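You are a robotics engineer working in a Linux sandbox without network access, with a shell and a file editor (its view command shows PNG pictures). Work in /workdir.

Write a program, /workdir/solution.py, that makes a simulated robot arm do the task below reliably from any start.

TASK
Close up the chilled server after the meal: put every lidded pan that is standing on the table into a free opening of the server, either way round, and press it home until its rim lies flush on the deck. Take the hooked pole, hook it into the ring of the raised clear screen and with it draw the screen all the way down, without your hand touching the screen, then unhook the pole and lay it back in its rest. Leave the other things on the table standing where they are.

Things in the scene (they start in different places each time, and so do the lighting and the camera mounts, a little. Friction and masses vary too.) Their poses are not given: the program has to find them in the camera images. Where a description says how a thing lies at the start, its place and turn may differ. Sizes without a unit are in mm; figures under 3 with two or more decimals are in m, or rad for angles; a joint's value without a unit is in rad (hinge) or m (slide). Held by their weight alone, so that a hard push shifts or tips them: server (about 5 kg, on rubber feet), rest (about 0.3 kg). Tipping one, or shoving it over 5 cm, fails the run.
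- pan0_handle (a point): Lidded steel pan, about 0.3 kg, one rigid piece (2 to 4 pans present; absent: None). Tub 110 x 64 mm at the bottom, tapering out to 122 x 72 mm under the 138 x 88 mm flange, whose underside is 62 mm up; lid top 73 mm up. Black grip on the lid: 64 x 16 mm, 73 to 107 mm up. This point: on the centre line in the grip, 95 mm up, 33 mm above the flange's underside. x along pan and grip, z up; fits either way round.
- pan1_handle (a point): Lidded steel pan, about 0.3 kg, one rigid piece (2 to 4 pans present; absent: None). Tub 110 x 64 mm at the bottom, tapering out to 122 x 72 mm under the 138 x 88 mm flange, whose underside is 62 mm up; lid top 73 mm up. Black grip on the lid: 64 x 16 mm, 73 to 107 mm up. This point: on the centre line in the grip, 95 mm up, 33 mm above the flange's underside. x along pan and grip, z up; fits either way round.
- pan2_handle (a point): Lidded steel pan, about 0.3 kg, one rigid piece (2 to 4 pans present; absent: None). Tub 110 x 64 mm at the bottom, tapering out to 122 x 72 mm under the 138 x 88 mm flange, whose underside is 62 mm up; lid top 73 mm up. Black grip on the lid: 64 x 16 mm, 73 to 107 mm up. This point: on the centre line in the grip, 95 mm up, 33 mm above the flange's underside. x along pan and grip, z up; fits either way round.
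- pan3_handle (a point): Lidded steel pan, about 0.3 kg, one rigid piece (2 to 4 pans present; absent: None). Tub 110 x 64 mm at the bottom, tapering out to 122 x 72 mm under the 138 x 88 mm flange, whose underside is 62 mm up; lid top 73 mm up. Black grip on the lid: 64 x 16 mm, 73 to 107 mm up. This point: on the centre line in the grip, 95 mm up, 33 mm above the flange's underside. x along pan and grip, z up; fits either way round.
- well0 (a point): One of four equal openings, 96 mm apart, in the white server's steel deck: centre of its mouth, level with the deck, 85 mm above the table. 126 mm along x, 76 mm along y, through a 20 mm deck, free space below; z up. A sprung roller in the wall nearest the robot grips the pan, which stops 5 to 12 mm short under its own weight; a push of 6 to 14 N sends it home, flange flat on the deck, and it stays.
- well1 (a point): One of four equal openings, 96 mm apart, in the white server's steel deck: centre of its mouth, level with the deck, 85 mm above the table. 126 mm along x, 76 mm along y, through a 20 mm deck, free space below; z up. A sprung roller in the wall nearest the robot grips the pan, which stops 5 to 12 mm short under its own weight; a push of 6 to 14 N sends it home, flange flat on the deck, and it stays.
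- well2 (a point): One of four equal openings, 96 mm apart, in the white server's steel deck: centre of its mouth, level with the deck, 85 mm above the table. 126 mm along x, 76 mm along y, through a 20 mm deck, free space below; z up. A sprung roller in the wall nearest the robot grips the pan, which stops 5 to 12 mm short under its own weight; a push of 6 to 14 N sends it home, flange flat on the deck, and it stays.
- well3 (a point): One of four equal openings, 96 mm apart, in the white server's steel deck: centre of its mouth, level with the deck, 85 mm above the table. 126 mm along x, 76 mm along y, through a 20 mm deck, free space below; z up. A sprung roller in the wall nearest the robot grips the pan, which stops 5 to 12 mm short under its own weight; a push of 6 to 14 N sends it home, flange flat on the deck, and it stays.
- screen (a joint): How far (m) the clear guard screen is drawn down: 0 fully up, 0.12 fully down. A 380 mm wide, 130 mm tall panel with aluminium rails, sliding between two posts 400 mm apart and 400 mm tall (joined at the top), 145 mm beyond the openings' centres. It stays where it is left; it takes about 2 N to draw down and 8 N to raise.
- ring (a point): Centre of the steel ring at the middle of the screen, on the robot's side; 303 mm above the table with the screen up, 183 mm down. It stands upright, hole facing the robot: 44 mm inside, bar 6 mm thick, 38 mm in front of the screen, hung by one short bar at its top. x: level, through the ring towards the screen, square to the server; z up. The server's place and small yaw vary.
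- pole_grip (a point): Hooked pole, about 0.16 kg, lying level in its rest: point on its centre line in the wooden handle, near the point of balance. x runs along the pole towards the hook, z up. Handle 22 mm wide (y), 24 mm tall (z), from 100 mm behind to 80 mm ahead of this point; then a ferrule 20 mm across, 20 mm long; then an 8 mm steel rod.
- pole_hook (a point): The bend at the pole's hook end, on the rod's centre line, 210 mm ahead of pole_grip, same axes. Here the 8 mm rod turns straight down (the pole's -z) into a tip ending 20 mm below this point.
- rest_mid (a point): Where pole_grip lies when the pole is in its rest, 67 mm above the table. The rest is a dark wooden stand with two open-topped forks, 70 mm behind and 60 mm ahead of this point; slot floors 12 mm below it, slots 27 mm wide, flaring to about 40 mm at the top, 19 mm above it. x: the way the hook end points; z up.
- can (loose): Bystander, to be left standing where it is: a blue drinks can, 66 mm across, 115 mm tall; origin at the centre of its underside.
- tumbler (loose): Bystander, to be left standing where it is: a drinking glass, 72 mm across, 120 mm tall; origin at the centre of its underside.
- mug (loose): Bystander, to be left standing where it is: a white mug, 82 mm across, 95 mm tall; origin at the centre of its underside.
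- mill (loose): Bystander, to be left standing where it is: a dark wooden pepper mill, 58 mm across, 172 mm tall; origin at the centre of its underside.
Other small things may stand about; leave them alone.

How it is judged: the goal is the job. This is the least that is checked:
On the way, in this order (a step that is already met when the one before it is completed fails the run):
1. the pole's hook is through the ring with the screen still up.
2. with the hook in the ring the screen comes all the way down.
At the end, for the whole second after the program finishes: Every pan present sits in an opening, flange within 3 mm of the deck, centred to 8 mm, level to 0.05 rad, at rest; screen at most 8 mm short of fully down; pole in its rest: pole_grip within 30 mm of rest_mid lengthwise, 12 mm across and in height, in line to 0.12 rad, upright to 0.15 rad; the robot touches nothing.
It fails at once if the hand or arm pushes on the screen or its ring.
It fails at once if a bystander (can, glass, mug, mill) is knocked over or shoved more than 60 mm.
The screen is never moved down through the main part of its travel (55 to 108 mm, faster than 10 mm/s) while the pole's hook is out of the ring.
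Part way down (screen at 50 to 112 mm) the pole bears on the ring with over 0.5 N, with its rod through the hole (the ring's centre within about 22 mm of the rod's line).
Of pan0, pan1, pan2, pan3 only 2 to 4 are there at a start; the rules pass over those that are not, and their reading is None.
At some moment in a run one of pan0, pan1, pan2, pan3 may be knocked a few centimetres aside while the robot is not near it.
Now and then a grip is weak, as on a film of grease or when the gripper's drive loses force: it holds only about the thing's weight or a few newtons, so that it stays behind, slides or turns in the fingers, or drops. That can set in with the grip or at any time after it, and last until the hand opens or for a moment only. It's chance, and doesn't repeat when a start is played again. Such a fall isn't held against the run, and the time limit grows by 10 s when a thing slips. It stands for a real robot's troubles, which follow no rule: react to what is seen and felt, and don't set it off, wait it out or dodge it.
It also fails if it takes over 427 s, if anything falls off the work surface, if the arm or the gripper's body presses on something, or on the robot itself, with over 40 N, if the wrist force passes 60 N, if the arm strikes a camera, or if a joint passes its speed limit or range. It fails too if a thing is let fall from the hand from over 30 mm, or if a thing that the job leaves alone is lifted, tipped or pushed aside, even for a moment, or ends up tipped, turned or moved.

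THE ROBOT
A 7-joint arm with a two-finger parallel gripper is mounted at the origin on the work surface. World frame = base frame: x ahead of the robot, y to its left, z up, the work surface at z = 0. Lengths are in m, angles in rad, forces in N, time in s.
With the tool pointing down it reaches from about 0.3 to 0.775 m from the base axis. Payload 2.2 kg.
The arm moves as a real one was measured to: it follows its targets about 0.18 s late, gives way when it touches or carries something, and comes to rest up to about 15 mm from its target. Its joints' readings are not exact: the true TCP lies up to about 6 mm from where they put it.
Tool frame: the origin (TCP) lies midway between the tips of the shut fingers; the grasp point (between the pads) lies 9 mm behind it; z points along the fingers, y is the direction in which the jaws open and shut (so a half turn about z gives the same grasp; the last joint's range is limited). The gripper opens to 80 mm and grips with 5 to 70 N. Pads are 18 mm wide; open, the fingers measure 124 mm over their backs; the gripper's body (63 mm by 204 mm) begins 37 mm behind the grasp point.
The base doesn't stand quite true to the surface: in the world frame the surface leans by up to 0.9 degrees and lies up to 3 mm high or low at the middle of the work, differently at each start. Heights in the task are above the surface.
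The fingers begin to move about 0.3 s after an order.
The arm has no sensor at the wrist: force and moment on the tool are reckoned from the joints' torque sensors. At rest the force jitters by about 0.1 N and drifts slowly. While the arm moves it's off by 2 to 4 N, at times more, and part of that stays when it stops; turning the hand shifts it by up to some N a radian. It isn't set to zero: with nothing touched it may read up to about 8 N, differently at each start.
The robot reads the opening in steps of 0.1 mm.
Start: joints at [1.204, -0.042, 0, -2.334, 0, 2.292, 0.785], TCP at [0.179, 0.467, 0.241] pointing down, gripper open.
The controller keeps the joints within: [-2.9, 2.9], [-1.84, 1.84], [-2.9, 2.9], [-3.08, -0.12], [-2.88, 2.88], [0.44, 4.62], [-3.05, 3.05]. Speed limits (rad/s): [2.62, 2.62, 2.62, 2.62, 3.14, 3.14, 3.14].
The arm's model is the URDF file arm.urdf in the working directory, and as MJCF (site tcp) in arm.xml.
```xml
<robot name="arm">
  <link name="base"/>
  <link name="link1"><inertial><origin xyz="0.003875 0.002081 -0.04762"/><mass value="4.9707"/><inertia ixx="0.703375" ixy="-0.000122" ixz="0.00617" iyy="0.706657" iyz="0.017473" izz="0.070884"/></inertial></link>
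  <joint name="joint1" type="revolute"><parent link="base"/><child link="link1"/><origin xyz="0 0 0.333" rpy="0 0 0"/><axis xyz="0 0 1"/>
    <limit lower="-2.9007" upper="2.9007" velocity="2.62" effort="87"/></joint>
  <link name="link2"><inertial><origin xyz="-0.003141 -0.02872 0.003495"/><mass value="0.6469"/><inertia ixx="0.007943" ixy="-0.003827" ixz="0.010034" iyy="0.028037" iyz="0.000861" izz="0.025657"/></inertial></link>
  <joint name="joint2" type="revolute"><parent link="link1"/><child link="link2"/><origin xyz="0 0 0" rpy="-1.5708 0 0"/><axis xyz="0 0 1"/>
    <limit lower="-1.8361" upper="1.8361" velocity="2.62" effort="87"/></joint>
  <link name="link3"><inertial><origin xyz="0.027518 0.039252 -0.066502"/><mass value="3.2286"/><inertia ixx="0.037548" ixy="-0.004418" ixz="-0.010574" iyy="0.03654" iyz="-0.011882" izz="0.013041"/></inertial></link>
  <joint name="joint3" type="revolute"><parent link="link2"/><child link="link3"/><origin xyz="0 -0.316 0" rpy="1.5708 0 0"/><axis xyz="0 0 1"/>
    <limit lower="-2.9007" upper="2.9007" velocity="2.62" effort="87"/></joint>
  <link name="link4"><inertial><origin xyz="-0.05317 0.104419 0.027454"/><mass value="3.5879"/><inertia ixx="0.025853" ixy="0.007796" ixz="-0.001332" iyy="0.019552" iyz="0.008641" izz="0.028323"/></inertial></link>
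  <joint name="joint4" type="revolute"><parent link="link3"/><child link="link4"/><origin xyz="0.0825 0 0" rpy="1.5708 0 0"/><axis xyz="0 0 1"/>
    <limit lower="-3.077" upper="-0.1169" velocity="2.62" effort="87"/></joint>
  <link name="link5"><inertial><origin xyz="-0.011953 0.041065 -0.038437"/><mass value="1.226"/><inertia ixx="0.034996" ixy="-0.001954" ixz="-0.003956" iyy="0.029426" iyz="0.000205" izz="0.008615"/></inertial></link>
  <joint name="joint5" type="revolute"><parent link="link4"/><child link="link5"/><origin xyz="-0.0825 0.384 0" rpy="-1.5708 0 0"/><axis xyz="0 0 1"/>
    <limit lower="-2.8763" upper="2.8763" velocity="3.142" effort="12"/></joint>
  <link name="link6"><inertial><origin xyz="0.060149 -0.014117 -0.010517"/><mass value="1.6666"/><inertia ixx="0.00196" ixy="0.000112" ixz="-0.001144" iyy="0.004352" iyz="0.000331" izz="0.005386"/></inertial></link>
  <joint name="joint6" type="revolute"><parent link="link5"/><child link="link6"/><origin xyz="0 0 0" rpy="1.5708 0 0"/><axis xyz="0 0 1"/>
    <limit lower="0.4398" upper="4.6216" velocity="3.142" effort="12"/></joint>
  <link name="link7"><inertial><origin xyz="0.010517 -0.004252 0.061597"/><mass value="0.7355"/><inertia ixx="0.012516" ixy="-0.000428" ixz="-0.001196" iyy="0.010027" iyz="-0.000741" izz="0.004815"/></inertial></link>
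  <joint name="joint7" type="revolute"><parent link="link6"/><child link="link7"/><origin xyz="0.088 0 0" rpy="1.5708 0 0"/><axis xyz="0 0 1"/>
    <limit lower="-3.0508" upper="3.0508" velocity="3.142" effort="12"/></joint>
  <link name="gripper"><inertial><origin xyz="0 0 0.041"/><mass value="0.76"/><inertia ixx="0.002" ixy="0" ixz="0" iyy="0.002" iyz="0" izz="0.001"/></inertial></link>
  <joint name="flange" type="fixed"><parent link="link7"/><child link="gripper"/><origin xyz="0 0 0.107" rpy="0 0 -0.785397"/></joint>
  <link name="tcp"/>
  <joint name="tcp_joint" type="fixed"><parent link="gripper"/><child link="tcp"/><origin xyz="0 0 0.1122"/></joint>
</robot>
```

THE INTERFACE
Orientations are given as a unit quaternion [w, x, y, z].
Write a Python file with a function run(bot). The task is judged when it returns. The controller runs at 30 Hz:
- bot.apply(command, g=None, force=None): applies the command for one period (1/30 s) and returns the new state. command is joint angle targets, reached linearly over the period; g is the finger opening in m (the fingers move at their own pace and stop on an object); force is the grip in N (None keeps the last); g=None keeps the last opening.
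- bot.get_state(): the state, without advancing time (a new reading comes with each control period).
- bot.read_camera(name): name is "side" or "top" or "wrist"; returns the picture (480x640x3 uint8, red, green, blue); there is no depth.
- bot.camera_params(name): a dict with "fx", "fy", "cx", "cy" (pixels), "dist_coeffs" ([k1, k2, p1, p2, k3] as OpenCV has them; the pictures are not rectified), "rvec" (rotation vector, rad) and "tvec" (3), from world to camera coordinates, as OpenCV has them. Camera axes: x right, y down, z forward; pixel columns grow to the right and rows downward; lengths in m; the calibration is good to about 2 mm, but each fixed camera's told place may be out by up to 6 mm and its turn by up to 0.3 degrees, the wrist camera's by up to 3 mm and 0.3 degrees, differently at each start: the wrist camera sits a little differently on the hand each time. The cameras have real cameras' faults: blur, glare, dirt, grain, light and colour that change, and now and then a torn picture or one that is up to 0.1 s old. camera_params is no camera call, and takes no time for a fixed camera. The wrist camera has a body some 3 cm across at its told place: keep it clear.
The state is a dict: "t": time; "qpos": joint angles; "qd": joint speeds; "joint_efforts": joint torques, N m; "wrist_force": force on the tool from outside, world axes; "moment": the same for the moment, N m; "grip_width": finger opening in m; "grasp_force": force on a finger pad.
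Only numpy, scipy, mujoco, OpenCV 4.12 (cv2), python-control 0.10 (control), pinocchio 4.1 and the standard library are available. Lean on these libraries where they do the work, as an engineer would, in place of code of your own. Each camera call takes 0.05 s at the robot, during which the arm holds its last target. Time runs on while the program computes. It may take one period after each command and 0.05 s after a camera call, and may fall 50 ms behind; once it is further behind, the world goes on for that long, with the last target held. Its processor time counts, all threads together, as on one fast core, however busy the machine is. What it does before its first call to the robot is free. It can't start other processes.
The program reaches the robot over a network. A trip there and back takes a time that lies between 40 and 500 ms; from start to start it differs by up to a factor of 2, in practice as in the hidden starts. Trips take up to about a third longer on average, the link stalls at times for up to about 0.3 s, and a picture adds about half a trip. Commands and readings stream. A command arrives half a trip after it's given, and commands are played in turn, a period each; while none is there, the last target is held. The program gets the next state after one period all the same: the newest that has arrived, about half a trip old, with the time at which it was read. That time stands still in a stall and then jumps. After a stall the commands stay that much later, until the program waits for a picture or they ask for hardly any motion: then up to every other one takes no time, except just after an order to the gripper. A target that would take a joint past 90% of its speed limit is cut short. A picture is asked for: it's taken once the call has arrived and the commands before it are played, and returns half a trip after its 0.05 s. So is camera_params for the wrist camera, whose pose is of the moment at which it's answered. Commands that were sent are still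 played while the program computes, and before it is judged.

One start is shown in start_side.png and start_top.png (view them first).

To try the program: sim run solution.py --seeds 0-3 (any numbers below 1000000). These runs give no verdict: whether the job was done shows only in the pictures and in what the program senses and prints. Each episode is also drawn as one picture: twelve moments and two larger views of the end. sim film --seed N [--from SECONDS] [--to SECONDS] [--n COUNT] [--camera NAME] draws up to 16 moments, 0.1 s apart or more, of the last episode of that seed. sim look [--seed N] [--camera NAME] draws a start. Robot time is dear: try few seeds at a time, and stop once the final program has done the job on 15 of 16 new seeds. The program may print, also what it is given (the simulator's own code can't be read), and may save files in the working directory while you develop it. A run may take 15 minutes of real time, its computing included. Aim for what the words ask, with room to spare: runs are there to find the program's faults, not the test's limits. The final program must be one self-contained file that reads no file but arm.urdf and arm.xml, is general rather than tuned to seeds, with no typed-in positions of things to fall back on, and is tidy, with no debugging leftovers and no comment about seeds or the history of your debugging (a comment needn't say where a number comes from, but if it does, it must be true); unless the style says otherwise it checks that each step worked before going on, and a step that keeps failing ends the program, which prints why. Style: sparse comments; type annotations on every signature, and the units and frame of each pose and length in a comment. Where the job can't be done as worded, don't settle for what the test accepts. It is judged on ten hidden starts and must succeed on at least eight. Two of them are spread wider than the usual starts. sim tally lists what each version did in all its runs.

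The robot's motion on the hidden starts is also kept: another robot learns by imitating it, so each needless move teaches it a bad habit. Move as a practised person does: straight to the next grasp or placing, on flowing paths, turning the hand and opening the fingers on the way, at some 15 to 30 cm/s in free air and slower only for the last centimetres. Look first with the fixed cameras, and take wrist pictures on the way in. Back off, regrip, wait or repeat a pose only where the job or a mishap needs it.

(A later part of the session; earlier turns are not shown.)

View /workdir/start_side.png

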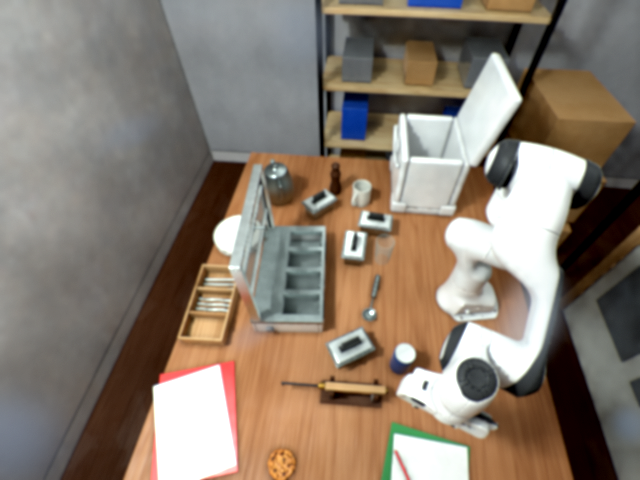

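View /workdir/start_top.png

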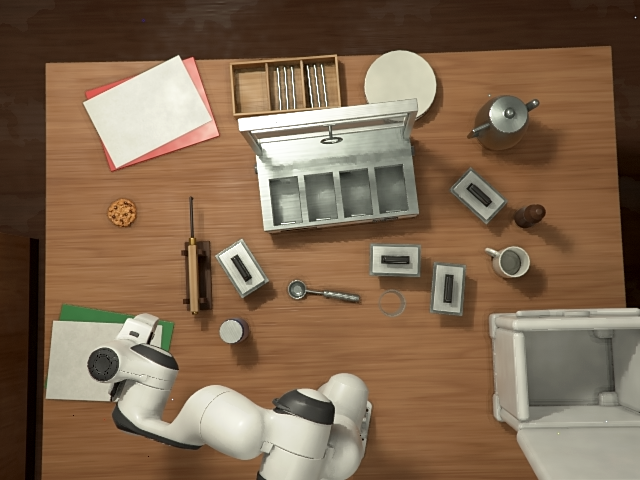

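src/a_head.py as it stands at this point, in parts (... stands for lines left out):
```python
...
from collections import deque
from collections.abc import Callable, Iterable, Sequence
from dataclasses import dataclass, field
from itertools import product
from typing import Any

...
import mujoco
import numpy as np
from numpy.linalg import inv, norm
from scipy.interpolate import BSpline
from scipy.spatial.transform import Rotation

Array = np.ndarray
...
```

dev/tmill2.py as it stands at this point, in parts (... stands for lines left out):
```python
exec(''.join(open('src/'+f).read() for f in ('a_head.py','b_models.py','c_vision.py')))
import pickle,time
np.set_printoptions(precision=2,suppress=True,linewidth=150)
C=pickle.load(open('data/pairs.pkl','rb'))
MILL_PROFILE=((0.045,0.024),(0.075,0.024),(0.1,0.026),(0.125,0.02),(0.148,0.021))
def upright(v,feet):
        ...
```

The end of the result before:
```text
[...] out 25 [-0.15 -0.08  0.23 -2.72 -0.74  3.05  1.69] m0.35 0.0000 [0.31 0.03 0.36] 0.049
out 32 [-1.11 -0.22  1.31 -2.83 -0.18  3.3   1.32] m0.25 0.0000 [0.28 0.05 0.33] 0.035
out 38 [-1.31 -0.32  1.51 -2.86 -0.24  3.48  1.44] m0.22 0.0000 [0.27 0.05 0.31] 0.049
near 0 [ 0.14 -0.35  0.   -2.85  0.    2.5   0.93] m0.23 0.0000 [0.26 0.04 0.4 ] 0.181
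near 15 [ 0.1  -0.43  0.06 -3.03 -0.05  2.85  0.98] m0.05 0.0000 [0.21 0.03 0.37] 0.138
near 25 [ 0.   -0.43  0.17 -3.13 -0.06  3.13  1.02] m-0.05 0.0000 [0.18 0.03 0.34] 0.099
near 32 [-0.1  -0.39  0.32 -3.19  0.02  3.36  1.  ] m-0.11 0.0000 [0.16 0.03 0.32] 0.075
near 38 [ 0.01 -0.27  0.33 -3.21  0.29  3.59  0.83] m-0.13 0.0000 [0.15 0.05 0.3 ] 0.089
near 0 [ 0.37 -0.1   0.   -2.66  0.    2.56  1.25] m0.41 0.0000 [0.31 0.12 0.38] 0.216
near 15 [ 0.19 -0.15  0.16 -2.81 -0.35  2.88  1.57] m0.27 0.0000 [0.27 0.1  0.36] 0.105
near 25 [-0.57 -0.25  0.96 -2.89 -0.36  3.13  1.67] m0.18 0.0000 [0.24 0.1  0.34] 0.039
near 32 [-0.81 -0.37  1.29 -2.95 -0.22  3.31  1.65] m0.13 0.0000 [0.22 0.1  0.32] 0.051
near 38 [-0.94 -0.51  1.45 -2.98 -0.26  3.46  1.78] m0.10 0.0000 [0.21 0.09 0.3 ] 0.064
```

```bash
cd /workdir; python - <<'E'
s=open('src/b_models.py').read()
s=s[:s.index("# Server frame:")]+'''# Server frame: on the deck, midway between the openings, x towards the screen, z up.
DECK_HEIGHT = 0.085
WELL_Y = (-0.144, -0.048, 0.048, 0.144)
MOUTHS = [rectangle(0.0638, 0.0392, (0, y, 0), step=0.008) for y in WELL_Y]
DECK_RIM = rectangle(0.1195, 0.210, (0.0455, 0, 0), step=0.008)
POSTS = [box((0.129, 0.161), (side * 0.192, side * 0.212), (0, 0.33)) for side in (-1, 1)]
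SERVER = Model(
    np.vstack([*MOUTHS, DECK_RIM]), POSTS,
    np.vstack([np.vstack(MOUTHS)[::3], DECK_RIM[DECK_RIM[:, 0] < 0.12][::2],
               rectangle(0.015, 0.210, (0.145, 0, 0.32), step=0.03)]))
CABINET = box((-0.074, 0.165), (-0.21, 0.21), (-DECK_HEIGHT, 0))

# Screen frame: the centre of the ring, axes as the server's.
RING_UP = np.array([0.107, 0, 0.218])  # server frame, screen fully up
TRAVEL = 0.120
RING = np.vstack([circle(0.0245, 0, 36, side * 0.003) for side in (-1, 1)])[:, [2, 0, 1, 5, 3, 4, 6]]
SCREEN = np.vstack([RING] + [line((x, -0.17, z), (x, 0.17, z), step=0.008)
                             for x, z in ((0.033, -0.095), (0.033, -0.083), (0.043, -0.083))])

# Pan frame: the handle point, x along the grip, z up.
PAN_HEIGHT = 0.095
PAN_SEAT = 0.033  # handle point above the deck when home
PAN_WEIGHT = 2.9  # N
PAN_BODY = [box((-0.069, 0.069), (-0.044, 0.044), (-0.033, -0.022)), box((-0.058, 0.058), (-0.034, 0.034), (-0.095, -0.033)),
            box((-0.032, 0.032), (-0.008, 0.008), (-0.022, 0.012))]
FLANGE = rectangle(0.069, 0.044, (0, 0, -0.0305))
PAN = Model(
    np.vstack([FLANGE, rectangle(0.0615, 0.0365, (0, 0, -0.0225)), rectangle(0.0375, 0.0113, (0, 0, -0.0215), step=0.004),
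               rectangle(0.028, 0.004, (0, 0, 0.008), 0.004, step=0.004)]),
    [box((-0.061, 0.061), (-0.036, 0.036), (-0.030, -0.0235)), box((-0.031, 0.031), (-0.0075, 0.0075), (-0.022, 0.004))],
    np.vstack([rectangle(0.069, 0.044, (0, 0, -0.027), step=0.016), rectangle(0.034, 0.010, (0, 0, -0.005), step=0.012)]),
    np.vstack([dots((-0.024, -0.012, 0, 0.012, 0.024), (0,), -0.005, -0.5),
               dots((-0.03, 0, 0.03), (-0.025, 0.025), -0.027, 0.25), dots((-0.051, 0.051), (-0.02, 0, 0.02), -0.027, 0.25)]))

# Pole frame: the grip point, x towards the hook, z up.
POLE_HEIGHT = 0.067
POLE_WEIGHT = 1.6  # N
HOOK = 0.210
POLE_BODY = [box((-0.105, 0.100), (-0.011, 0.011), (-0.012, 0.012)), box((0.100, HOOK), (-0.004, 0.004), (-0.004, 0.004)),
             box((HOOK - 0.004, HOOK + 0.004), (-0.004, 0.004), (-0.024, 0.004))]
POLE = Model(
    np.vstack([rod((0.103, 0, 0), (HOOK, 0, 0), 0.004, 0.003), rod((0.082, 0, 0), (0.098, 0, 0), 0.010, 0.002),
               rectangle(0.087, 0.008, (-0.010, 0, 0.009), 0.003, step=0.003),
               line((0.0995, -0.005, 0.0093), (0.0995, 0.005, 0.0093), step=0.001)]),
    [],
    np.vstack([rectangle(0.090, 0.011, (-0.010, 0, 0.005), step=0.011)]
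              + [line((0.104, y, 0.005), (HOOK, y, 0.005), step=0.012) for y in (-0.005, 0.005)]),
    np.vstack([dots(np.linspace(0.11, 0.205, 9), (0,), 0.005, -0.5), dots(np.linspace(-0.09, 0.09, 10), (0,), 0.005, 0.5)]))

# The two bystanders tall enough to meet the gripper's body; frames at the centre of the underside.
MILL_PROFILE = ((0.045, 0.024), (0.075, 0.024), (0.100, 0.026), (0.125, 0.020), (0.148, 0.021))  # height, radius
MILL = Model(
    np.empty((0, 7)), [], np.vstack([circle(0.029, 0.010), circle(0.026, 0.095), circle(0.021, 0.145)]),
    np.vstack([dots((-0.012, 0.012), (-0.012, 0.012), z, -0.17) for z in (0.010, 0.095, 0.145)]
              + [np.c_[circle(0.045, 0.095, 12)[:, :3], np.full(12, 0.5 / 12)]]))
CAN = Model(np.empty((0, 7)), [], np.vstack([circle(0.030, 0.115), circle(0.033, 0.105)]),
            dots((-0.015, 0, 0.015), (-0.015, 0, 0.015), 0.115, 0.3))
CLUTTER_TOP = 0.120  # every other loose thing is at most this tall
'''
s=s.replace("tones: Array  # light","tones: Array = field(default_factory=lambda: np.empty((0, 4)))  # light")
s=s.replace('''n: int = 24) -> Array:''','''n: int = 24, rounding: float = 0.0) -> Array:''').replace("np.zeros((n, 2))]","np.zeros(n),\n                 np.full(n, rounding)]")
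open('src/b_models.py','w').write(s)
s=open('src/c_vision.py').read()
s=s.replace('''        points, tangents = carry(frame, edges[:, :3]), edges[:, 3:6] @ frame[:3, :3].T
        sideways = np.cross(tangents, points - view.eye)
        points = points + edges[:, 6:] * sideways / norm(sideways, axis=1, keepdims=True)
        pixels = view.project(points)
        run_px = view.project(points + 1e-4 * tangents) - pixels
        run_px /= norm(run_px, axis=1, keepdims=True) + 1e-12
''','''        points, pixels, run_px = view.outline(edges, frame)
''')
s=s.replace('''    def plan_view(''','''    def outline(self, edges: Array, frames: Array) -> tuple[Array, Array, Array]:
        """World points (m), pixels and unit pixel directions of an outline at one or more poses."""
        turn = np.swapaxes(frames[..., :3, :3], -1, -2)
        points, tangents = edges[:, :3] @ turn + frames[..., None, :3, 3], edges[:, 3:6] @ turn
        sideways = np.cross(tangents, points - self.eye)
        points = points + edges[:, 6:] * sideways / norm(sideways, axis=-1, keepdims=True)
        pixels = self.project(points)
        run_px = self.project(points + 1e-4 * tangents) - pixels
        return points, pixels, run_px / (norm(run_px, axis=-1, keepdims=True) + 1e-12)

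    @cached_property
    def directions(self) -> Array:
        return np.dstack(cues(self.image, self.noise, 1.3)[:2])

    def match(self, edges: Array, frames: Array) -> Array:
        """How well an outline lies on the picture's edges at each of the poses, -1 to 1."""
        _, pixels, run_px = self.outline(edges, frames)
        found = cv2.remap(self.directions, pixels.astype(np.float32), None, cv2.INTER_LINEAR)
        u, v = run_px[..., 0], run_px[..., 1]
        return (found[..., 0] * (v * v - u * u) - found[..., 1] * 2 * u * v).mean(-1)

    def plan_view(''')
s=s.replace("def cues(plan: Array, noise: float)","def cues(plan: Array, noise: float, spread: float = 0.8)").replace("(0, 0), 0.8) for a in","(0, 0), spread)\n                  for a in")
s+='''

def best_fit(view: View, edges: Array, guesses: Sequence[Array], sigma: Vec, solids: Sequence[Box] = (),
             blockers: Sequence[Box] = (), tries: int = 2) -> Fit:
    """Fit from those of the guessed poses that match best; the first guess is the likeliest."""
    guesses = np.array(guesses)
    seen = edges[view.sees(carry(guesses[0], edges[:, :3]), [*placed(guesses[0], solids), *blockers])]
    if len(seen) < 8:
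        return Fit(guesses[0], 0.0, 0)
    scores = view.match(seen[::1 + len(seen) // 120], guesses)
    starts = guesses[[0, *np.argsort(-scores)[:tries]]]
    return max((fit(view, edges, start, sigma, solids, blockers, 3.0) for start in starts), key=lambda f: f.support)
'''
open('src/c_vision.py','w').write(s)
s=open('src/a_head.py').read()
s=s.replace("from itertools","from functools import cached_property\nfrom itertools").replace("from scipy.interpolate import BSpline\n","from scipy.optimize import linear_sum_assignment\n")
open('src/a_head.py','w').write(s)
E
cat >> src/d_arm.py <<'E'


def hand_boxes(opening: float) -> list[Box]:
    """Gripper body, camera, wrist and fingers in the hand frame; opening in m."""
    reach = opening / 2 + 0.022
    return [box((-0.0315, 0.0315), (-0.102, 0.102), (0.046, 0.112)), box((0.053, 0.090), (-0.021, 0.015), (0.074, 0.112)),
            box((-0.048, 0.048), (-0.100, 0.048), (0.112, 0.170)), box((-0.055, 0.055), (-0.055, 0.055), (0.170, 0.300)),
            box((-0.011, 0.011), (-reach, reach), (0, 0.046))]


def hand_in_view(opening: float) -> list[Box]:
    """The parts of the hand that the wrist camera sees, hand frame; opening in m."""
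    parts = [box((-0.022, 0.022), (-0.11, 0.11), (0.051, 0.11))]
    for side in (-1, 1):
        parts += [box((-0.011, 0.011), side * (opening / 2 + np.array([-0.001, 0.016])), (-0.001, 0.022)),
                  box((-0.013, 0.013), side * (opening / 2 + np.array([0.001, 0.029])), (0.018, 0.06))]
    return parts


class Arm:
    """Plays hand tracks, leading the targets so that the soft, sticky arm ends up on them."""

    def __init__(self, bot: Any, kinematics: Kinematics) -> None:
        self.bot, self.kin = bot, kinematics
        self.state = bot.get_state()
        self.target = np.array(self.state["qpos"])
        self.sliding = np.zeros(7)  # which way friction was last overcome, -1 to 1
        self.bias = np.zeros(7)  # learnt joint torque error, N m
        self.lift = 0.0  # upward force fed forward at the hand, N
        self.recent: deque[Array] = deque([self.target], maxlen=20)
        self.mount = inv(self.hand) @ camera_pose(bot.camera_params("wrist"))  # wrist camera, hand frame

    @property
    def q(self) -> Array:
        return np.array(self.state["qpos"])

    @property
    def hand(self) -> Array:
        return self.kin.hand(self.q)

    @property
    def width(self) -> float:
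        return float(self.state["grip_width"])

    @property
    def force(self) -> Array:
        """On the hand from outside, world axes, N."""
        return np.array(self.state["wrist_force"])

    def look(self, name: str = "wrist") -> View:
        image = self.bot.read_camera(name)
        self.state = self.bot.get_state()
        if name != "wrist":
            return View(image, self.bot.camera_params(name))
        view = View(image, self.wrist_lens, self.hand @ self.mount)
        view.hand = placed(self.hand, hand_in_view(self.width))
        return view

    def step(self, q: Array, speed: Array, accel: Array, learn: bool, **gripper: float) -> None:
        """One period towards joint angles q (rad), moving at speed (rad/s) and accel (rad/s2)."""
        hand = self.kin.hand(q)
        jac = self.kin.jacobian(carry(hand, np.array([0, 0, 0.1122])))
        spring = JOINT_SPRING + jac.T @ FLANGE_SPRING @ jac
        self.sliding = np.clip(self.sliding + np.clip(speed * PERIOD / 4e-4, -0.6, 0.6), -1, 1)
        self.recent.append(q)
        if learn:
            gaps = np.array(self.recent) - self.q
            gap = gaps[np.argmin(norm(gaps, axis=1))]
            calm = np.exp(-norm(self.state["qd"]) / 0.35)
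            self.bias = np.clip(self.bias + 1.3 * PERIOD * calm * np.clip(spring @ gap, -1, 1), -1.5, 1.5)
        inertia = np.zeros(7)
        mujoco.mj_makeM(self.kin.model, self.kin.data)
        mujoco.mj_mulM(self.kin.model, self.kin.data, inertia, accel)
        torque = (inertia + (JOINT_DAMPER + jac.T @ FLANGE_DAMPER @ jac) @ speed + FRICTION * self.sliding
                  + self.bias + self.kin.jacobian(hand[:3, 3])[2] * self.lift)
        limits = self.kin.model.jnt_range
        self.target = np.clip(q + np.linalg.solve(spring, torque), limits[:, 0] + 0.02, limits[:, 1] - 0.02)
        self.state = self.bot.apply(self.target, **gripper)

    def follow(self, track: Array, stop: Callable[[], bool] | None = None, learn: float = 1.0,
               grip: tuple[float, float] | None = None, lift: float | None = None) -> bool:
        """Play a track; False if stop() ended it early.

        learn: share of the track that is in free air; grip: (share of the track, opening in m) at which
        to order the fingers; lift: force (N) to be fed forward from the first moments on.
        """
        joints = [self.q]
        for hand, stride in zip(track_poses(track), norm(np.diff(track, axis=0, prepend=track[:1]), axis=1)):
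            joints.append(self.kin.solve(hand, joints[-1], 3, min(0.1, 6 * stride)))
        joints = np.array([*joints, joints[-1]])
        speeds = np.gradient(joints, PERIOD, axis=0)
        if min(map(self.kin.margin, joints)) < 0.03 or np.abs(speeds).max() > 2.2:
            raise Failure("the move is out of the arm's reach")
        accels = np.gradient(speeds, PERIOD, axis=0)
        self.recent.extend([joints[0]] * self.recent.maxlen)
        for i in range(1, len(joints)):
            if lift is not None:
                self.lift += np.clip(lift - self.lift, -2.5, 2.5)
            order = {"g": grip[1]} if grip and i == 1 + int(grip[0] * len(track)) else {}
            self.step(joints[i], speeds[i], accels[i], i <= learn * len(joints), **order)
            if stop and stop():
                for share in np.linspace(1, 0, 6):
                    self.step(self.recent[-1] + share * speeds[i] * PERIOD, share * speeds[i], np.zeros(7), False)
                self.wait(0.45)
                return False
        return True

    def move(self, legs: Sequence[tuple[Array, float]], blend: float = 0.6, **options: Any) -> bool:
        return self.follow(make_track(self.hand, legs, blend), **options)

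    def wait(self, seconds: float, until: Callable[[], bool] | None = None, learn: bool = False,
             lift: float | None = None, **gripper: float) -> bool:
        """Stay put for at most seconds; True as soon as until() holds. lift in N."""
        for _ in range(max(1, round(seconds / PERIOD))):
            if lift is not None:
                self.lift += np.clip(lift - self.lift, -2.5, 2.5)
            self.step(self.recent[-1], np.zeros(7), np.zeros(7), learn, **gripper)
            gripper = {}
            if until and until():
                return True
        return False

    def close(self, width: float) -> bool:
        """Wait for the closing fingers; True if they stop on something width (m) wide."""
        widths: deque[tuple[float, float]] = deque(maxlen=4)

        def stopped() -> bool:
            widths.append((self.state["t"], self.width))
            since, before = widths[0]
            return self.width < width + 0.004 and self.state["t"] > since + 0.05 and before - self.width < 0.0003
        return self.wait(2.0, stopped) and self.width > width - 0.004
E
python - <<'E'
s=open('/workdir/src/d_arm.py').read()
s=s.replace('''        self.mount = inv(self.hand) @ camera_pose(bot.camera_params("wrist"))''','''        self.wrist_lens = bot.camera_params("wrist")
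        self.mount = inv(self.hand) @ camera_pose(self.wrist_lens)''')
open('/workdir/src/d_arm.py','w').write(s)
E
cat > src/e_scene.py <<'E'

# ---------------------------------------------------------------- the scene

def shell(boxes: Iterable[Box], step: float = 0.012) -> Array:
    """Points (m) covering the faces of boxes."""
    out = [np.empty((0, 3))]
    for centre, half in boxes:
        grid = np.stack(np.meshgrid(*(np.linspace(-h, h, 2 + int(2 * h / step)) for h in half)), -1).reshape(-1, 3)
        out.append(carry(centre, grid[(np.abs(grid) >= half - 1e-9).any(1)]))
    return np.vstack(out)


def clearance(hands: Array, boxes: Sequence[Box], points: Array, enough: float = 0.03) -> Array:
    """Distance (m, at most enough, negative inside) from boxes in the hand frame to world points, per hand pose."""
    out = np.full(len(hands), enough)
    for centre, half in boxes:
        frames = hands @ centre
        reach = np.abs(frames[:, :3, :3]) @ half + enough
        near = points[np.all((points > (frames[:, :3, 3] - reach).min(0)) & (points < (frames[:, :3, 3] + reach).max(0)), 1)]
        if len(near):
            gap = np.abs((near - frames[:, None, :3, 3]) @ frames[:, :3, :3]) - half
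            out = np.minimum(out, (norm(np.maximum(gap, 0), axis=2) + np.minimum(gap.max(2), 0)).min(1))
    return out


def inside(frame: Array, limits: Box, points: Array, margin: float) -> Array:
    """Which world points (m) lie over a box given in a frame, widened by margin (m)."""
    return np.all(np.abs(carry(inv(frame @ limits[0]), points)[..., :2]) < limits[1][:2] + margin, axis=-1)


def find_pans(top: View) -> list[Array]:
    found = search(top, PAN, pose((0.47, 0, PAN_HEIGHT)), (0.32, 0.64), np.arange(30) * np.pi / 30, count=6)
    return [pan for score, pan in found if score > 0.95]


def upright_darkness(view: View, feet: Array) -> Array:
    """How much darker than its background a mill standing at each of feet (m) would be, -1 to 1."""
    def light(points: Array) -> Array:
        return np.log(view.sample(view.project(points))[..., :2].mean(-1) + 10)

    away = (feet - view.eye) * [1, 1, 0]
    away /= norm(away, axis=-1, keepdims=True)
    across = away[..., [1, 0, 2]] * [-1, 1, 0]
    steps = []
    for height, radius in MILL_PROFILE:
        axis = feet + [0, 0, height]
        core = np.maximum(light(axis + across * radius / 2), light(axis - across * radius / 2))
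        steps.append(np.minimum(*(light(axis + side * across * (radius + 0.012)) for side in (-1, 1))) - core)
    steps.append(light(feet + [0, 0, 0.172] + 0.04 * away) - core)
    return np.tanh(np.array(steps) / 0.25).mean(0)


class Scene:
    """What the fixed cameras show. Poses are kept as the top camera has them; shift leads to the arm's own frame."""

    def __init__(self, top: View, side: View, joints: Array) -> None:
        score, self.server = search(top, SERVER, pose((0.57, 0, DECK_HEIGHT)), (0.2, 0.35), np.arange(-0.5, 0.5, 0.025))[0]
        if score < 0.5:
            raise Failure("the server is not to be seen")
        score, self.pole = search(top, POLE, pose((0.45, 0, POLE_HEIGHT)), (0.25, 0.62), np.arange(-0.9, 0.9, 0.03))[0]
        if score < 0.9:
            raise Failure("the pole is not to be seen")
        self.pans = find_pans(top)
        self.can = search(top, CAN, pose((0.42, 0, 0)), (0.33, 0.62), [0])[0][1]
        self.mill = self.find_mill(top, side)
        self.bulk = self.find_bulk(top, side, joints)

    def taken(self, points: Array, margin: float) -> Array:
        """Which world points (m) lie within margin (m) of the footprint of the server, a pan, the pole or the can."""
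        known = [(self.server, CABINET), (self.pole, box((-0.11, HOOK), (-0.03, 0.03), (0, 0))),
                 (self.can, box((-0.03, 0.03), (-0.03, 0.03), (0, 0))), *((pan, PAN_BODY[0]) for pan in self.pans)]
        return np.any([inside(frame, limits, points, margin) for frame, limits in known], axis=0)

    def find_mill(self, top: View, side: View) -> Array:
        """Round from above, and dark and upright from the side, which a shadow is not."""
        scores, places = map(np.array, zip(*search(top, MILL, pose((0.45, 0, 0)), (0.3, 0.65), [0], count=60)))
        feet = places[:, None, :3, 3]
        slack = np.array([(0.006 * i, 0.008 * j, 0) for i, j in product(range(-2, 3), repeat=2)])
        scores = 2 * scores + upright_darkness(side, feet + slack).max(1) + upright_darkness(top, feet + slack / 3).max(1) / 2
        return places[np.argmax(scores - 9 * self.taken(feet[:, 0], 0.022))]

    def find_bulk(self, top: View, side: View, joints: Array) -> Array:
        """World points (m) round large things that are not wood-coloured, taken to be tall. joints: the arm's, m."""
        def greyness(view: View, points: Array) -> Array:
            colour = cv2.GaussianBlur(view.sample(view.project(points)), (0, 0), 0.8) + 8
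            red = np.log(colour[..., 0] / colour[..., 2])
            return (np.median(red) - red) / (np.median(red) - np.percentile(red, 8))

        cell = 0.005
        xs, ys = np.meshgrid(np.arange(0.05, 0.9, cell), np.arange(-0.7, 0.65, cell))
        plan = np.dstack([xs, ys, np.full_like(xs, 0.12)])
        grey = greyness(top, plan)
        mask = (grey > 0.55) & ~self.taken(plan, 0.02) & ~inside(self.server, box((0.1, 0.3), (-0.27, 0.27), (0, 0)), plan, 0)
        for joint in top.project(joints):
            mask &= norm(top.project(plan) - joint, axis=2) > 0.17 * top.lens[0, 0] / top.eye[2]
        depth = cv2.distanceTransform(mask.astype(np.uint8), cv2.DIST_L2, 3) * cell
        mask &= cv2.distanceTransform((depth < 0.046).astype(np.uint8), cv2.DIST_L2, 3) * cell < 0.115
        sharp = grey - cv2.erode(grey, np.ones((5, 5))) > 0.3
        rim = plan[mask & sharp][::2]
        rays = (rim - top.eye) / (rim[:, 2:] - top.eye[2])
        return np.vstack([rim + rays * (min(z, 0.2) - 0.12) + [0, 0, max(z - 0.2, 0)] for z in np.arange(0.13, 0.32, 0.03)])

    def loose_points(self) -> Array:
        """Surface points (m) of the can's and the mill's upper parts."""
        can = [circle(r, z)[:, :3] for r, z in ((0.033, 0.08), (0.033, 0.098), (0.033, 0.115), (0.017, 0.115))]
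        mill = [circle(r, z, 16)[:, :3] for r, z in ((0.029, 0.08), (0.029, 0.105), (0.027, 0.13), (0.026, 0.15), (0.02, 0.172))]
        return np.vstack([carry(self.can, np.vstack(can)), carry(self.mill, np.vstack(mill))])
E
cat > src/f_task.py <<'E'

# ---------------------------------------------------------------- the job

HOVER = 0.075  # height above a grasp from which the wrist camera looks, m
MARGIN = 0.014  # clearance wanted round the hand, m
PRESS = 22.0  # N
ATTEMPTS = 4
FRAME_POINTS = shell([*POSTS, box((0.129, 0.161), (-0.21, 0.21), (0.30, 0.33)), box((0.139, 0.141), (-0.19, 0.19), (0.09, 0.26))], 0.018)
RING_POINTS = shell([box((0.104, 0.110), (-0.028, 0.028), (0.165, 0.25))])
DECK_POINTS = shell([box((-0.074, 0.165), (-0.21, 0.21), (0, 0))], 0.02)[::2]
PAN_POINTS = shell([PAN_BODY[0], PAN_BODY[2]], 0.02)
POLE_POINTS = shell([*POLE_BODY[:2], box((-0.078, -0.062), (-0.03, 0.03), (0, 0.019)), box((0.052, 0.068), (-0.03, 0.03), (0, 0.019))], 0.02)


@dataclass
class Grasp:
    hand: Array  # hand pose in the thing's frame
    width: float  # of the thing between the pads, m
    opening: float  # of the fingers on the way in, m
    effort: float  # how much less welcome than the best grasp, in m of travel
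    roll: float = 0.0  # by which the closing fingers roll the thing, rad


PAN_GRASPS = [Grasp(pose((x, 0, 0.003 - PAD), yaw), 0.016, 0.044, 8 * abs(x))
              for yaw in (0, np.pi) for x in (0, -0.012, 0.012)]
PAN_GRASPS += [Grasp(pose((0, 0, 0.003 - PAD), yaw), 0.064, 0.080, 0.3) for yaw in (-np.pi / 2, np.pi / 2)]
POLE_GRASPS = [Grasp(pose((x, 0, z), 0, -pitch) @ pose((0, 0, -PAD)), 0.022, 0.050,
                     1.0 * (0.35 - pitch) + 3 * abs(x - 0.015) + 30 * (z - 0.003) + 2 * abs(roll), roll)
               for pitch, x, z, roll in product((0.35, 0.26, 0.13, 0.0), (0.015, 0.035, -0.015, -0.04), (0.003, 0.008), (0, -0.17, 0.17))]


class Job:
    def __init__(self, bot: Any) -> None:
        self.arm = arm = Arm(bot, Kinematics())
        top, side = arm.look("top"), arm.look("side")
        arm.kin.hand(arm.q)
        self.scene = scene = Scene(top, side, arm.kin.data.xpos.copy())
        self.shift = np.eye(4)  # from the top camera's world to the wrist camera's
        self.server, self.server_seen = scene.server, False
        self.rest = scene.pole
        self.pole_in_rest = True
        self.seated: dict[int, Array] = {}
        self.pans = list(scene.pans)

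    # -- keeping clear

    def obstacles(self, but: Array | None = None) -> Array:
        """World points (m) on everything known to be in the way, except the pan or pole at pose but."""
        things = [(self.server, FRAME_POINTS), (self.server, RING_POINTS), (self.server, DECK_POINTS),
                  (self.shift, self.scene.loose_points()), *((pan, PAN_POINTS) for pan in (*self.pans, *self.seated.values()))]
        if self.pole_in_rest:
            things.append((self.rest, POLE_POINTS))
        return np.vstack([carry(frame, points) for frame, points in things if frame is not but])

    def crowding(self, hands: Sequence[Array], boxes: Sequence[Box], points: Array) -> Array:
        """Cost of each hand pose for lack of clearance, in m of travel."""
        hands = np.array(hands)
        tight = np.maximum(MARGIN - clearance(hands, boxes, points, MARGIN), 0) / MARGIN
        bulky = np.maximum(MARGIN - clearance(hands, boxes, carry(self.shift, self.scene.bulk), MARGIN), 0) / MARGIN
        return tight + 2 * tight ** 2 + 0.5 * bulky

    def travel(self, goal: Array, floor: float, boxes: Sequence[Box], points: Array, **options: Any) -> bool:
        """Go to hand pose goal on one arc, crossing with the TCP at least at height floor (m) and clear of points."""
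        start = self.arm.hand
        front = self.server @ pose((-0.13, 0, 0))
        best: tuple[float, Array] | None = None
        for extra, detour in sorted(product((0, 0.02, 0.05, 0.09), (0, 0.5, 1)), key=lambda c: c[0] + 0.06 * c[1]):
            height = floor + extra
            up, down = (raised(hand, max(0, height - hand[2, 3])) for hand in (start, goal))
            legs = [(up, FAST), (down, FAST), (goal, 0.6 * FAST)]
            if detour:
                middle = track_poses((hand_vector(up) + hand_vector(down))[None] / 2)[0]
                middle[:3, 3] -= detour * max(0.04, carry(inv(front), middle[:3, 3])[0]) * front[:3, 0]
                legs.insert(1, (middle, FAST))
            track = make_track(start, legs, 0.65)
            crowding = self.crowding(track_poses(track[::4]), boxes, points)
            excess = max(0, crowding.max() - max(crowding[0], crowding[-1]))
            cost = excess + 2 * extra + 0.12 * detour
            if best is None or cost < best[0]:
                best = cost, track
            if excess < 0.05:
                break
        return self.arm.follow(best[1], **options)

    def floor(self) -> float:
        """Height (m) of the top of the low clutter."""
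        return self.server[2, 3] - DECK_HEIGHT + CLUTTER_TOP

    # -- looking

    def adopt(self, told: Array, seen: Array) -> None:
        """Move everything known only from the top camera by the error found at one thing (poses told and seen)."""
        change = pose(seen[:3, 3] - told[:3, 3])
        self.shift = change @ self.shift
        self.pans = [change @ pan for pan in self.pans]
        self.rest = change @ self.rest

    def see_server(self, view: View, blockers: Sequence[Box] = ()) -> bool:
        hidden = [*blockers, *(part for pan in self.seated.values() for part in placed(pan, PAN_BODY))]
        span, sigma = (0.008, (0.003, 0.003, 0.003, 0.006, 0.006, 0.008)) if self.server_seen else (
            0.032, (0.004, 0.004, 0.006, 0.012, 0.012, 0.015))
        steps = sorted(np.arange(-span, span + 1e-6, 0.004), key=abs)
        guesses = [self.server @ nudge((x, y, z, 0, 0, 0))
                   for x, y, z in product(steps, steps, (0,) if self.server_seen else (0, -0.006, 0.006))]
        found = best_fit(view, SERVER.edges, guesses, sigma, SERVER.solids, hidden)
        log("server", view, found, SERVER.edges)  #DEV
        if found.support < 0.5 or found.count < 40:
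            return False
        if not self.server_seen:
            self.adopt(self.server, found.pose)
        self.server, self.server_seen = found.pose, True
        return True

    def see_standing(self, model: Model, near: Array, half: float, yaws: Vec) -> Array | None:
        """Pose of a pan or the pole within half (m) of pose near, turned from it by one of yaws (rad)."""
        for _ in range(2):
            view = self.arm.look()
            matches = search(view, model, near, (half, half), yaws, count=2)
            score, guess = max(matches, key=lambda m: m[0] - 3 * norm(m[1][:2, 3] - near[:2, 3]))
            guesses = [guess @ nudge((x, y, z, 0, 0, turn))
                       for x, y, z, turn in product((0, -0.002, 0.002), (0, -0.002, 0.002), (0, -0.005, 0.005), (0, -0.03, 0.03))]
            found = best_fit(view, model.edges, guesses, (0.004, 0.004, 0.004, 0.01, 0.01, 0.04), model.solids)
            log("standing %.2f" % score, view, found, model.edges)  #DEV
            if score > 0.8 and found.support > 0.5:
                return found.pose
        return None

    def see_held(self, view: View, model: Model, held: Array, pitches: Vec) -> Array | None:
        """Pose in the hand frame of a thing last known at held; it may have slid or pitched (rad) between the pads."""
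        hand = self.arm.hand
        sigma = (0.004, 0.003, 0.004, 0.01, 0.03, 0.01)
        small = (0, -0.002, 0.002, -0.004, 0.004)
        found = best_fit(view, model.edges, [hand @ held @ nudge((x, y, z, 0, 0, 0)) for x, y, z in product(small, repeat=3)],
                         sigma, model.solids)
        log("held", view, found, model.edges)  #DEV
        if found.support < 0.62:
            pad = pose((0, 0, PAD))
            guesses = [hand @ pad @ nudge((0, 0, 0, 0, pitch, 0)) @ inv(pad) @ held @ nudge((x, 0, z, 0, 0, 0))
                       for pitch, x, z in product(pitches, np.arange(-0.021, 0.022, 0.003), np.arange(-0.018, 0.007, 0.003))]
            slipped = best_fit(view, model.edges, [found.pose, *guesses], sigma, model.solids, tries=5)
            log("slipped", view, slipped, model.edges)  #DEV
            found = max(found, slipped, key=lambda f: f.support)
        return inv(hand) @ found.pose if found.support > 0.45 else None

    # -- pans

    def well(self, index: int) -> Array:
        """Pose of a pan that is home in an opening."""
        return self.server @ pose((0, WELL_Y[index], PAN_SEAT))

    def plan_pan(self, pan: Array, wells: Sequence[int]) -> list[tuple[float, Grasp, int, float]]:
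        """For each opening the cheapest (cost, grasp, opening, half turn or none in rad)."""
        now = hand_vector(self.arm.hand)
        points = self.obstacles(pan)
        options: dict[int, list[tuple[float, Grasp, int, float]]] = {index: [] for index in wells}
        ends = list(product(wells, (0, np.pi)))
        for grasp in PAN_GRASPS:
            boxes, pick = hand_boxes(grasp.opening)[:4], pan @ grasp.hand
            first = grasp.effort + self.crowding([pick, raised(pick, 0.06), raised(pick, 0.13)], boxes, points).max()
            places = [self.well(index) @ pose(yaw=turn) @ grasp.hand for index, turn in ends]
            last = self.crowding([raised(p, z) for p in places for z in (0.04, 0.09)], boxes, points).reshape(-1, 2).max(1)
            a = hand_vector(pick)
            for (index, turn), place, crowding in zip(ends, places, last):
                b = hand_vector(place)
                strain = sum(9 * (abs(v[3] - np.arctan2(v[1], v[0]) - np.pi / 4) > 2.75) for v in (a, b))
                turning = abs(a[3] - now[3]) + abs(b[3] - a[3]) + 0.5 * abs(b[3])
                options[index].append((first + crowding + strain + 0.08 * turning + norm((a - b)[:2]) ** 2, grasp, index, turn))
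        return [min(options[index], key=lambda option: option[0]) for index in wells]

    def free_wells(self) -> list[int]:
        return [index for index in range(len(WELL_Y)) if index not in self.seated]

    def assign(self, number: int) -> tuple[Grasp, int, float]:
        """Grasp, opening and turn (rad) for one of the standing pans, leaving the others an opening that suits them."""
        plans = [self.plan_pan(pan, self.free_wells()) for pan in self.pans]
        rows, columns = linear_sum_assignment([[option[0] for option in plan] for plan in plans])
        if number not in rows:
            raise Failure("there are more pans than free openings")
        return plans[number][columns[list(rows).index(number)]][1:]

    def pick_pan(self, number: int) -> tuple[Grasp, int, float] | None:
        arm = self.arm
        grasp, index, turn = self.assign(number)
        hover = raised(self.pans[number] @ grasp.hand, HOVER)
        self.travel(hover, self.floor() + 0.04, hand_boxes(grasp.opening), self.obstacles(), grip=(0.3, grasp.opening), lift=0)
        seen = self.see_standing(PAN, self.pans[number], 0.075, np.arange(-15, 15) * np.pi / 30)
        if seen is None:
            return None
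        moved = offset(self.pans[number], seen)
        self.pans[number] = seen
        legs = []
        if norm(moved[:2]) > 0.012 or abs(moved[5]) > 0.12:
            grasp, index, turn = self.assign(number)
        pick = seen @ grasp.hand
        above = raised(pick, HOVER if norm(offset(arm.hand, raised(pick, HOVER)) * [1, 1, 0, 0, 0, 0.1]) > 0.03 else 0.045)
        if abs(arm.width - grasp.opening) > 0.005:
            arm.wait(0.7, g=grasp.opening)
        legs = [(above, 0.16), (raised(pick, 0.012), 0.12), (pick, 0.06)]
        arm.move(legs, 0.45)
        arm.wait(0, g=0.0, force=55)
        log_grasp(arm, pick)  #DEV
        return (grasp, index, turn) if arm.close(grasp.width) else None

    def insert_pan(self, pan: Array, grasp: Grasp, index: int, turn: float) -> bool:
        """Carry the gripped pan, which stood at pose pan, to an opening and press it home."""
        arm = self.arm
        held = inv(arm.hand) @ pan
        held = inv(grasp.hand) @ pose(offset(inv(grasp.hand), held)[:3] * ((1, 0, 1) if grasp.width < 0.03 else (0, 1, 1)))
        width = arm.width

        def lost() -> bool:
            return arm.width < width - 0.006

        def hand_at(height: float) -> Array:
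            return self.well(index) @ pose((0, 0, height), turn) @ inv(held)

        boxes = [*hand_boxes(width), *placed(held, PAN_BODY[:2])]
        if not self.travel(hand_at(0.087), self.floor() + 0.022 + PAN_HEIGHT - held[2, 3], boxes, self.obstacles(),
                           stop=lost, lift=PAN_WEIGHT):
            return False
        for _ in range(ATTEMPTS):
            view = arm.look()
            seen = self.see_held(view, PAN, held, np.arange(-0.45, 0.46, 0.05))
            if lost():
                return False
            if seen is None or not self.see_server(view, placed(arm.hand @ seen, PAN_BODY)):
                continue
            held = seen
            free_force = arm.force[2]

            def blocked() -> bool:
                short = offset(self.well(index), arm.hand @ held)[2]
                return lost() or (short > 0.025 and arm.force[2] - free_force > 11)

            legs = [(hand_at(0.072), 0.08), (hand_at(0.055), 0.06), (hand_at(0.012), 0.11), (hand_at(0), 0.07)]
            if arm.move(legs, 0.35, stop=blocked, learn=0.3):
                arm.wait(0.3, lift=-PRESS)
                if self.press(index, turn, held, free_force):
                    return True
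            if lost():
                return False
            arm.move([(hand_at(0.087), 0.12)], 0.4, stop=lost, lift=PAN_WEIGHT, learn=0)
        raise Failure("a pan will not go into its opening")

    def press(self, index: int, turn: float, held: Array, free_force: float) -> bool:
        """Press until the picture shows the flange on the deck. held: the pan, hand frame; free_force in N."""
        arm = self.arm
        for push in (PRESS, PRESS + 6, PRESS + 10):
            arm.wait(0.9, lambda: arm.force[2] - free_force > 17, lift=-push)
            view = arm.look()
            guesses = [self.well(index) @ nudge((x, y, z, 0, 0, 0)) @ pose(yaw=turn)
                       for x, y, z in product((0, -0.002, 0.002), (0, -0.002, 0.002), np.arange(0, 0.03, 0.003))]
            found = best_fit(view, PAN.edges, [arm.hand @ held, *guesses], (0.003, 0.003, 0.004, 0.015, 0.02, 0.02), PAN.solids)
            short = offset(self.well(index) @ pose(yaw=turn), found.pose)
            log("seated", view, found, PAN.edges); say("short", short, "by fk", offset(self.well(index) @ pose(yaw=turn), arm.hand @ held), "F", arm.force[2] - free_force)  #DEV
            if found.support > 0.45 and short[2] < 0.004:
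                self.seated[index] = self.well(index)
                return True
        return False

    def let_go(self, opening: float) -> None:
        """Ease off, open the fingers to opening (m) and wait until they are off the thing."""
        width = self.arm.width
        self.arm.wait(0.3, lift=0, g=opening)
        self.arm.wait(1.5, lambda: self.arm.width > min(width + 0.004, opening - 0.002))

    def seat_pans(self) -> None:
        mishaps = 0
        while self.pans:
            here = self.arm.hand[:2, 3]
            number = int(np.argmin([norm(pan[:2, 3] - here) for pan in self.pans]))
            plan = self.pick_pan(number)
            if plan and self.insert_pan(self.pans.pop(number), *plan):
                self.let_go(plan[0].opening)
                continue
            mishaps += 1
            raise Failure("mishap")

    # -- pole and screen

    def ring(self, drop: float) -> Array:
        """Pose of the ring with the screen drawn down by drop, m."""
        return self.server @ pose(RING_UP - [0, 0, drop])

    def choose_pole_grasp(self) -> Grasp:
        points, kin = self.obstacles(self.rest), self.arm.kin
        picks = [self.rest @ pose(roll=grasp.roll) @ grasp.hand for grasp in POLE_GRASPS]
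        costs = self.crowding(picks, hand_boxes(0.05), points) + [grasp.effort for grasp in POLE_GRASPS]
        for number in np.argsort(costs):
            lowest = self.ring(TRAVEL) @ pose((-HOOK - 0.03, 0, 0)) @ POLE_GRASPS[number].hand
            if all(kin.margin(kin.solve(hand, self.arm.q)) > 0.14 for hand in (picks[number], lowest)):
                say("pole grasp", hand_vector(POLE_GRASPS[number].hand), POLE_GRASPS[number].roll, clearance(np.array([picks[number]]), hand_boxes(0.05), points))  #DEV
                return POLE_GRASPS[number]
        raise Failure("no grasp of the pole lets the arm reach the ring")

    def pick_pole(self) -> tuple[Grasp, Array]:
        """Grip the pole; returns the grasp and the pole's pose in the hand frame."""
        arm = self.arm
        grasp = self.choose_pole_grasp()
        for _ in range(ATTEMPTS):
            hover = raised(self.rest @ pose(roll=grasp.roll) @ grasp.hand, HOVER + 0.015)
            self.travel(hover, self.floor() + 0.04, hand_boxes(grasp.opening), self.obstacles(), grip=(0.3, grasp.opening), lift=0)
            level = pose(self.rest[:3, 3], yaw_of(self.rest))
            seen = self.see_standing(POLE, level, 0.04, np.arange(-0.12, 0.13, 0.02))
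            if seen is None:
                continue
            self.shift = pose(seen[:3, 3] - self.scene.pole[:3, 3])
            self.rest = seen
            pick = seen @ pose(roll=grasp.roll) @ grasp.hand
            arm.move([(raised(pick, 0.055), 0.16), (raised(pick, 0.012), 0.12), (pick, 0.06)], 0.45)
            arm.wait(0, g=0.0, force=70)
            if arm.close(grasp.width):
                log_grasp(arm, pick)  #DEV
                self.pole_in_rest = False
                slid = offset(pick, arm.hand) * [1, 0, 1, 0, 1, 0]
                return grasp, inv(grasp.hand @ nudge(slid))
            self.let_go(grasp.opening)
        raise Failure("the pole cannot be gripped")

    def see_screen(self, view: View, drops: Vec, blockers: Sequence[Box]) -> Array | None:
        """Pose of the ring, with the screen drawn down by one of drops (m)."""
        found = best_fit(view, SCREEN, [self.ring(drop) for drop in drops], (0.0005, 0.002, 0.004, 0.005, 0.002, 0.003),
                         blockers=blockers)
        log("screen %.4f" % -offset(self.ring(0), found.pose)[2], view, found, SCREEN)  #DEV
        return found.pose if found.support > 0.45 and found.count > 25 else None

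    def draw_screen(self, grasp: Grasp, held: Array) -> Array:
        """Hook the ring, draw the screen down and unhook; held (returned anew) is the pole in the hand frame."""
        arm = self.arm
        width = arm.width

        def lost() -> bool:
            return arm.width < width - 0.006

        def hook_at(ring: Array, ahead: float, up: float) -> Array:
            """Hand pose with the pole level and its bend ahead of and above the ring's centre, m."""
            return ring @ pose((ahead - HOOK, 0, up)) @ inv(held)

        boxes = [*hand_boxes(width), *placed(held, POLE_BODY)]
        ready = hook_at(self.ring(0), -0.04, 0.02)
        for pitch in (0.58, 0.5, 0.42, 0.35):
            vantage = pose(ready[:3, 3], yaw_of(self.server), -pitch)
            if arm.kin.margin(arm.kin.solve(vantage, arm.q)) > 0.15:
                break
        up = raised(arm.hand, 0.09)
        if not arm.move([(up, 0.2), (vantage, FAST)], 0.65, stop=lost, lift=POLE_WEIGHT):
            raise Failure("pole lost")
        view = arm.look()
        say("held prior", offset(np.eye(4), held))  #DEV
        held = self.see_held(view, POLE, held, np.arange(-0.6, 0.6, 0.04))
        say("held", offset(np.eye(4), held))  #DEV
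        hidden = placed(arm.hand @ held, POLE_BODY)
        self.see_server(view, hidden)
        ring = self.see_screen(view, np.arange(0, 0.045, 0.001), hidden)
        bottom = ring @ pose((0, 0, offset(ring, self.ring(TRAVEL))[2]))
        arm.move([(hook_at(ring, -0.032, 0.009), 0.15), (hook_at(ring, 0.017, 0.009), 0.06)], 0.4)
        arm.wait(0.3); view = arm.look(); log("hooked", view, Fit(ring, 0, 0), SCREEN); log("side", arm.look("side"), Fit(arm.hand @ held, 0, 0), POLE.edges); say("hook vs ring", offset(ring, arm.hand @ held @ pose((HOOK, 0, 0))))  #DEV
        arm.move([(hook_at(ring, 0.017, -0.018), 0.08), (hook_at(bottom, 0.017, -0.005), 0.11), (hook_at(bottom, 0.017, -0.030), 0.06)], 0.4, learn=0)
        arm.wait(0.3)
        view = arm.look()
        held = self.see_held(view, POLE, held, np.arange(-0.6, 0.6, 0.04))
        say("held", offset(np.eye(4), held), "hook vs bottom", offset(bottom, arm.hand @ held @ pose((HOOK, 0, 0))))  #DEV
        hidden = placed(arm.hand @ held, POLE_BODY)
        self.see_server(view, hidden)
        self.see_screen(view, np.arange(TRAVEL, 0.07, -0.001), hidden)
        arm.move([(hook_at(bottom, 0.017, 0.009), 0.08)], 0.3, learn=0)
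        arm.move([(hook_at(bottom, -0.03, 0.009), 0.08)], 0.3)
        return held

    def lay_pole(self, grasp: Grasp, held: Array) -> None:
        arm = self.arm
        home = self.rest @ pose(roll=grasp.roll)
        self.travel(raised(home @ inv(held), 0.05), self.floor() + 0.04, [*hand_boxes(arm.width), *placed(held, POLE_BODY)], self.obstacles())
        held = self.see_held(arm.look(), POLE, held, np.arange(-0.6, 0.6, 0.04))
        say("held", offset(np.eye(4), held))  #DEV
        arm.move([(raised(home @ inv(held), 0.03), 0.1), (raised(home @ inv(held), -0.002), 0.06)], 0.4, learn=0.4)
        self.let_go(grasp.opening)
        arm.move([(raised(arm.hand, 0.09), 0.2)], 0.5)
        seen = self.see_standing(POLE, self.rest, 0.04, np.arange(-0.12, 0.13, 0.02))
        say("pole back", offset(self.rest, seen))  #DEV

    def work(self) -> None:
        self.seat_pans()
        grasp, held = self.pick_pole()
        self.lay_pole(grasp, self.draw_screen(grasp, held))


def run(bot: Any) -> None:
    try:
        Job(bot).work()
    except Failure as reason:
        print(f"Stopped: {reason}")
    else:
        print("Done: pans seated, screen down, pole in its rest")
E
cat > dev/tail.py <<'E'

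# ---- development logging
import pickle as _pk, time as _tm, traceback as _tb
np.set_printoptions(precision=4, suppress=True, linewidth=170)
_L = dict(pics=[], fits=[], steps=[], text=[]); _B = [None]
def say(*a):
    s = "%6.2f " % _B[0].get_state()["t"] + " ".join(str(x) for x in a); _L["text"].append(s)
def log(name, view, found, edges):
    pts, px, _ = view.outline(edges, found.pose)
    _L["fits"].append((name, view.number, found.pose, found.support, found.count, px[view.sees(pts)]))
    say(name, "pic", view.number, "sup %.2f n %d" % (found.support, found.count), found.pose[:3, 3], Rotation.from_matrix(found.pose[:3, :3]).as_euler("ZYX"))
def log_grasp(arm, pick):
    say("grasp err", offset(pick, arm.hand), "w", arm.width)
_look = Arm.look
def _look2(self, name="wrist"):
    v = _look(self, name); v.number = len(_L["pics"])
    _L["pics"].append(dict(name=name, image=_B[0].last, camera=v.camera, hand=self.hand, width=self.width, state=self.state, step=len(_L["steps"]), params=self.wrist_lens if name == "wrist" else self.bot.camera_params(name)))
    return v
Arm.look = _look2
_step = Arm.step
def _step2(self, q, *a, **k):
    _step(self, q, *a, **k); _L["steps"].append((q, self.target, self.state, self.bias.copy(), self.lift))
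Arm.step = _step2
class _Bot:
    def __init__(s, b): s.b = b
    def read_camera(s, n): s.last = s.b.read_camera(n); return s.last
    def __getattr__(s, k): return getattr(s.b, k)
_run = run
def run(bot):
    _B[0] = _Bot(bot)
    try: _run(_B[0])
    except Exception: print(_tb.format_exc())
    n = "/workdir/data/run_%d.pkl" % _tm.time_ns(); print("LOG", n); _pk.dump(_L, open(n, "wb"))
E
cat > build.sh <<'E'
cd /workdir
cat src/[a-f]_*.py dev/tail.py > dev/sol_dev.py
cat src/[a-f]_*.py | grep -v '#DEV' > solution.py
E
cat > go.sh <<'E'
# usage: go.sh seeds
cd /workdir; sh build.sh; sim run dev/sol_dev.py --seeds $1 > data/last.txt; python - <<'P'
import re,os
t=open('data/last.txt').read()
for blk in re.split(r'(?m)^(?=seed \d+: )',t):
    m=re.match(r'seed (\d+)',blk);n=re.search(r'LOG (\S+)',blk)
    if m and n:os.replace(n[1],f'data/s{m[1]}.pkl')
print('\n'.join(l for l in t.splitlines() if 'LOG' not in l))
P
E
cat > dev/show.py <<'E'
import pickle,sys,cv2,numpy as np
L=pickle.load(open(f'data/s{sys.argv[1]}.pkl','rb'))
if len(sys.argv)==2: print('\n'.join(L['text']));sys.exit()
ids=range(2,len(L['pics'])) if sys.argv[2]=='all' else [int(x) for x in sys.argv[2:]]
out=[]
for i in ids:
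    im=L['pics'][i]['image'][...,::-1].copy()
    if im.mean()<60:im=(255*(im/255)**.55).astype('u1')
    fs={f[0].split()[0]:f for f in L['fits'] if f[1]==i}
    for k,f in enumerate(fs.values()):
        c=[(0,255,0),(255,0,255),(255,255,0),(0,0,255)][k%4]
        for u in f[5]:cv2.circle(im,tuple((u*8).round().astype(int)),6,c,-1,shift=3)
        cv2.putText(im,f'{i} {f[0]} {f[3]:.2f}',(5,470-22*k),0,.7,c,2)
    out.append(im)
w=3 if len(out)<10 else 4
while len(out)%w:out.append(out[0]*0)
m=np.vstack([np.hstack(out[i:i+w]) for i in range(0,len(out),w)]);k=min(1,2000/m.shape[1])
cv2.imwrite('data/z.png',cv2.resize(m,None,fx=k,fy=k,interpolation=cv2.INTER_AREA))
E
sh build.sh; cat > dev/tscene.py <<'E'
exec(open('solution.py').read())
import pickle,time
C=pickle.load(open('data/pairs.pkl','rb'));K=Kinematics();K.hand(np.array([1.204,-0.042,0,-2.334,0,2.292,0.785]));out=[]
for s in sorted(C):
    D=C[s];V=[View(D[c][0],D[c+'_p']) for c in('top','side')];t=time.process_time();S=Scene(*V,K.data.xpos.copy());t=time.process_time()-t
    print(s,len(S.pans),S.mill[:2,3].round(2),len(S.bulk),round(t,2),end=' | ')
    im=V[0].image.clip(0,255).astype('u1')[...,::-1].copy()
    for u in V[0].project(np.vstack([S.bulk,S.loose_points()])):cv2.circle(im,tuple(u.round().astype(int)),1,(0,255,0),-1)
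    out.append(cv2.resize(im,(480,360)))
cv2.imwrite('data/z.png',np.vstack([np.hstack(out[i:i+4]) for i in range(0,16,4)]))
E
python dev/tscene.py
```

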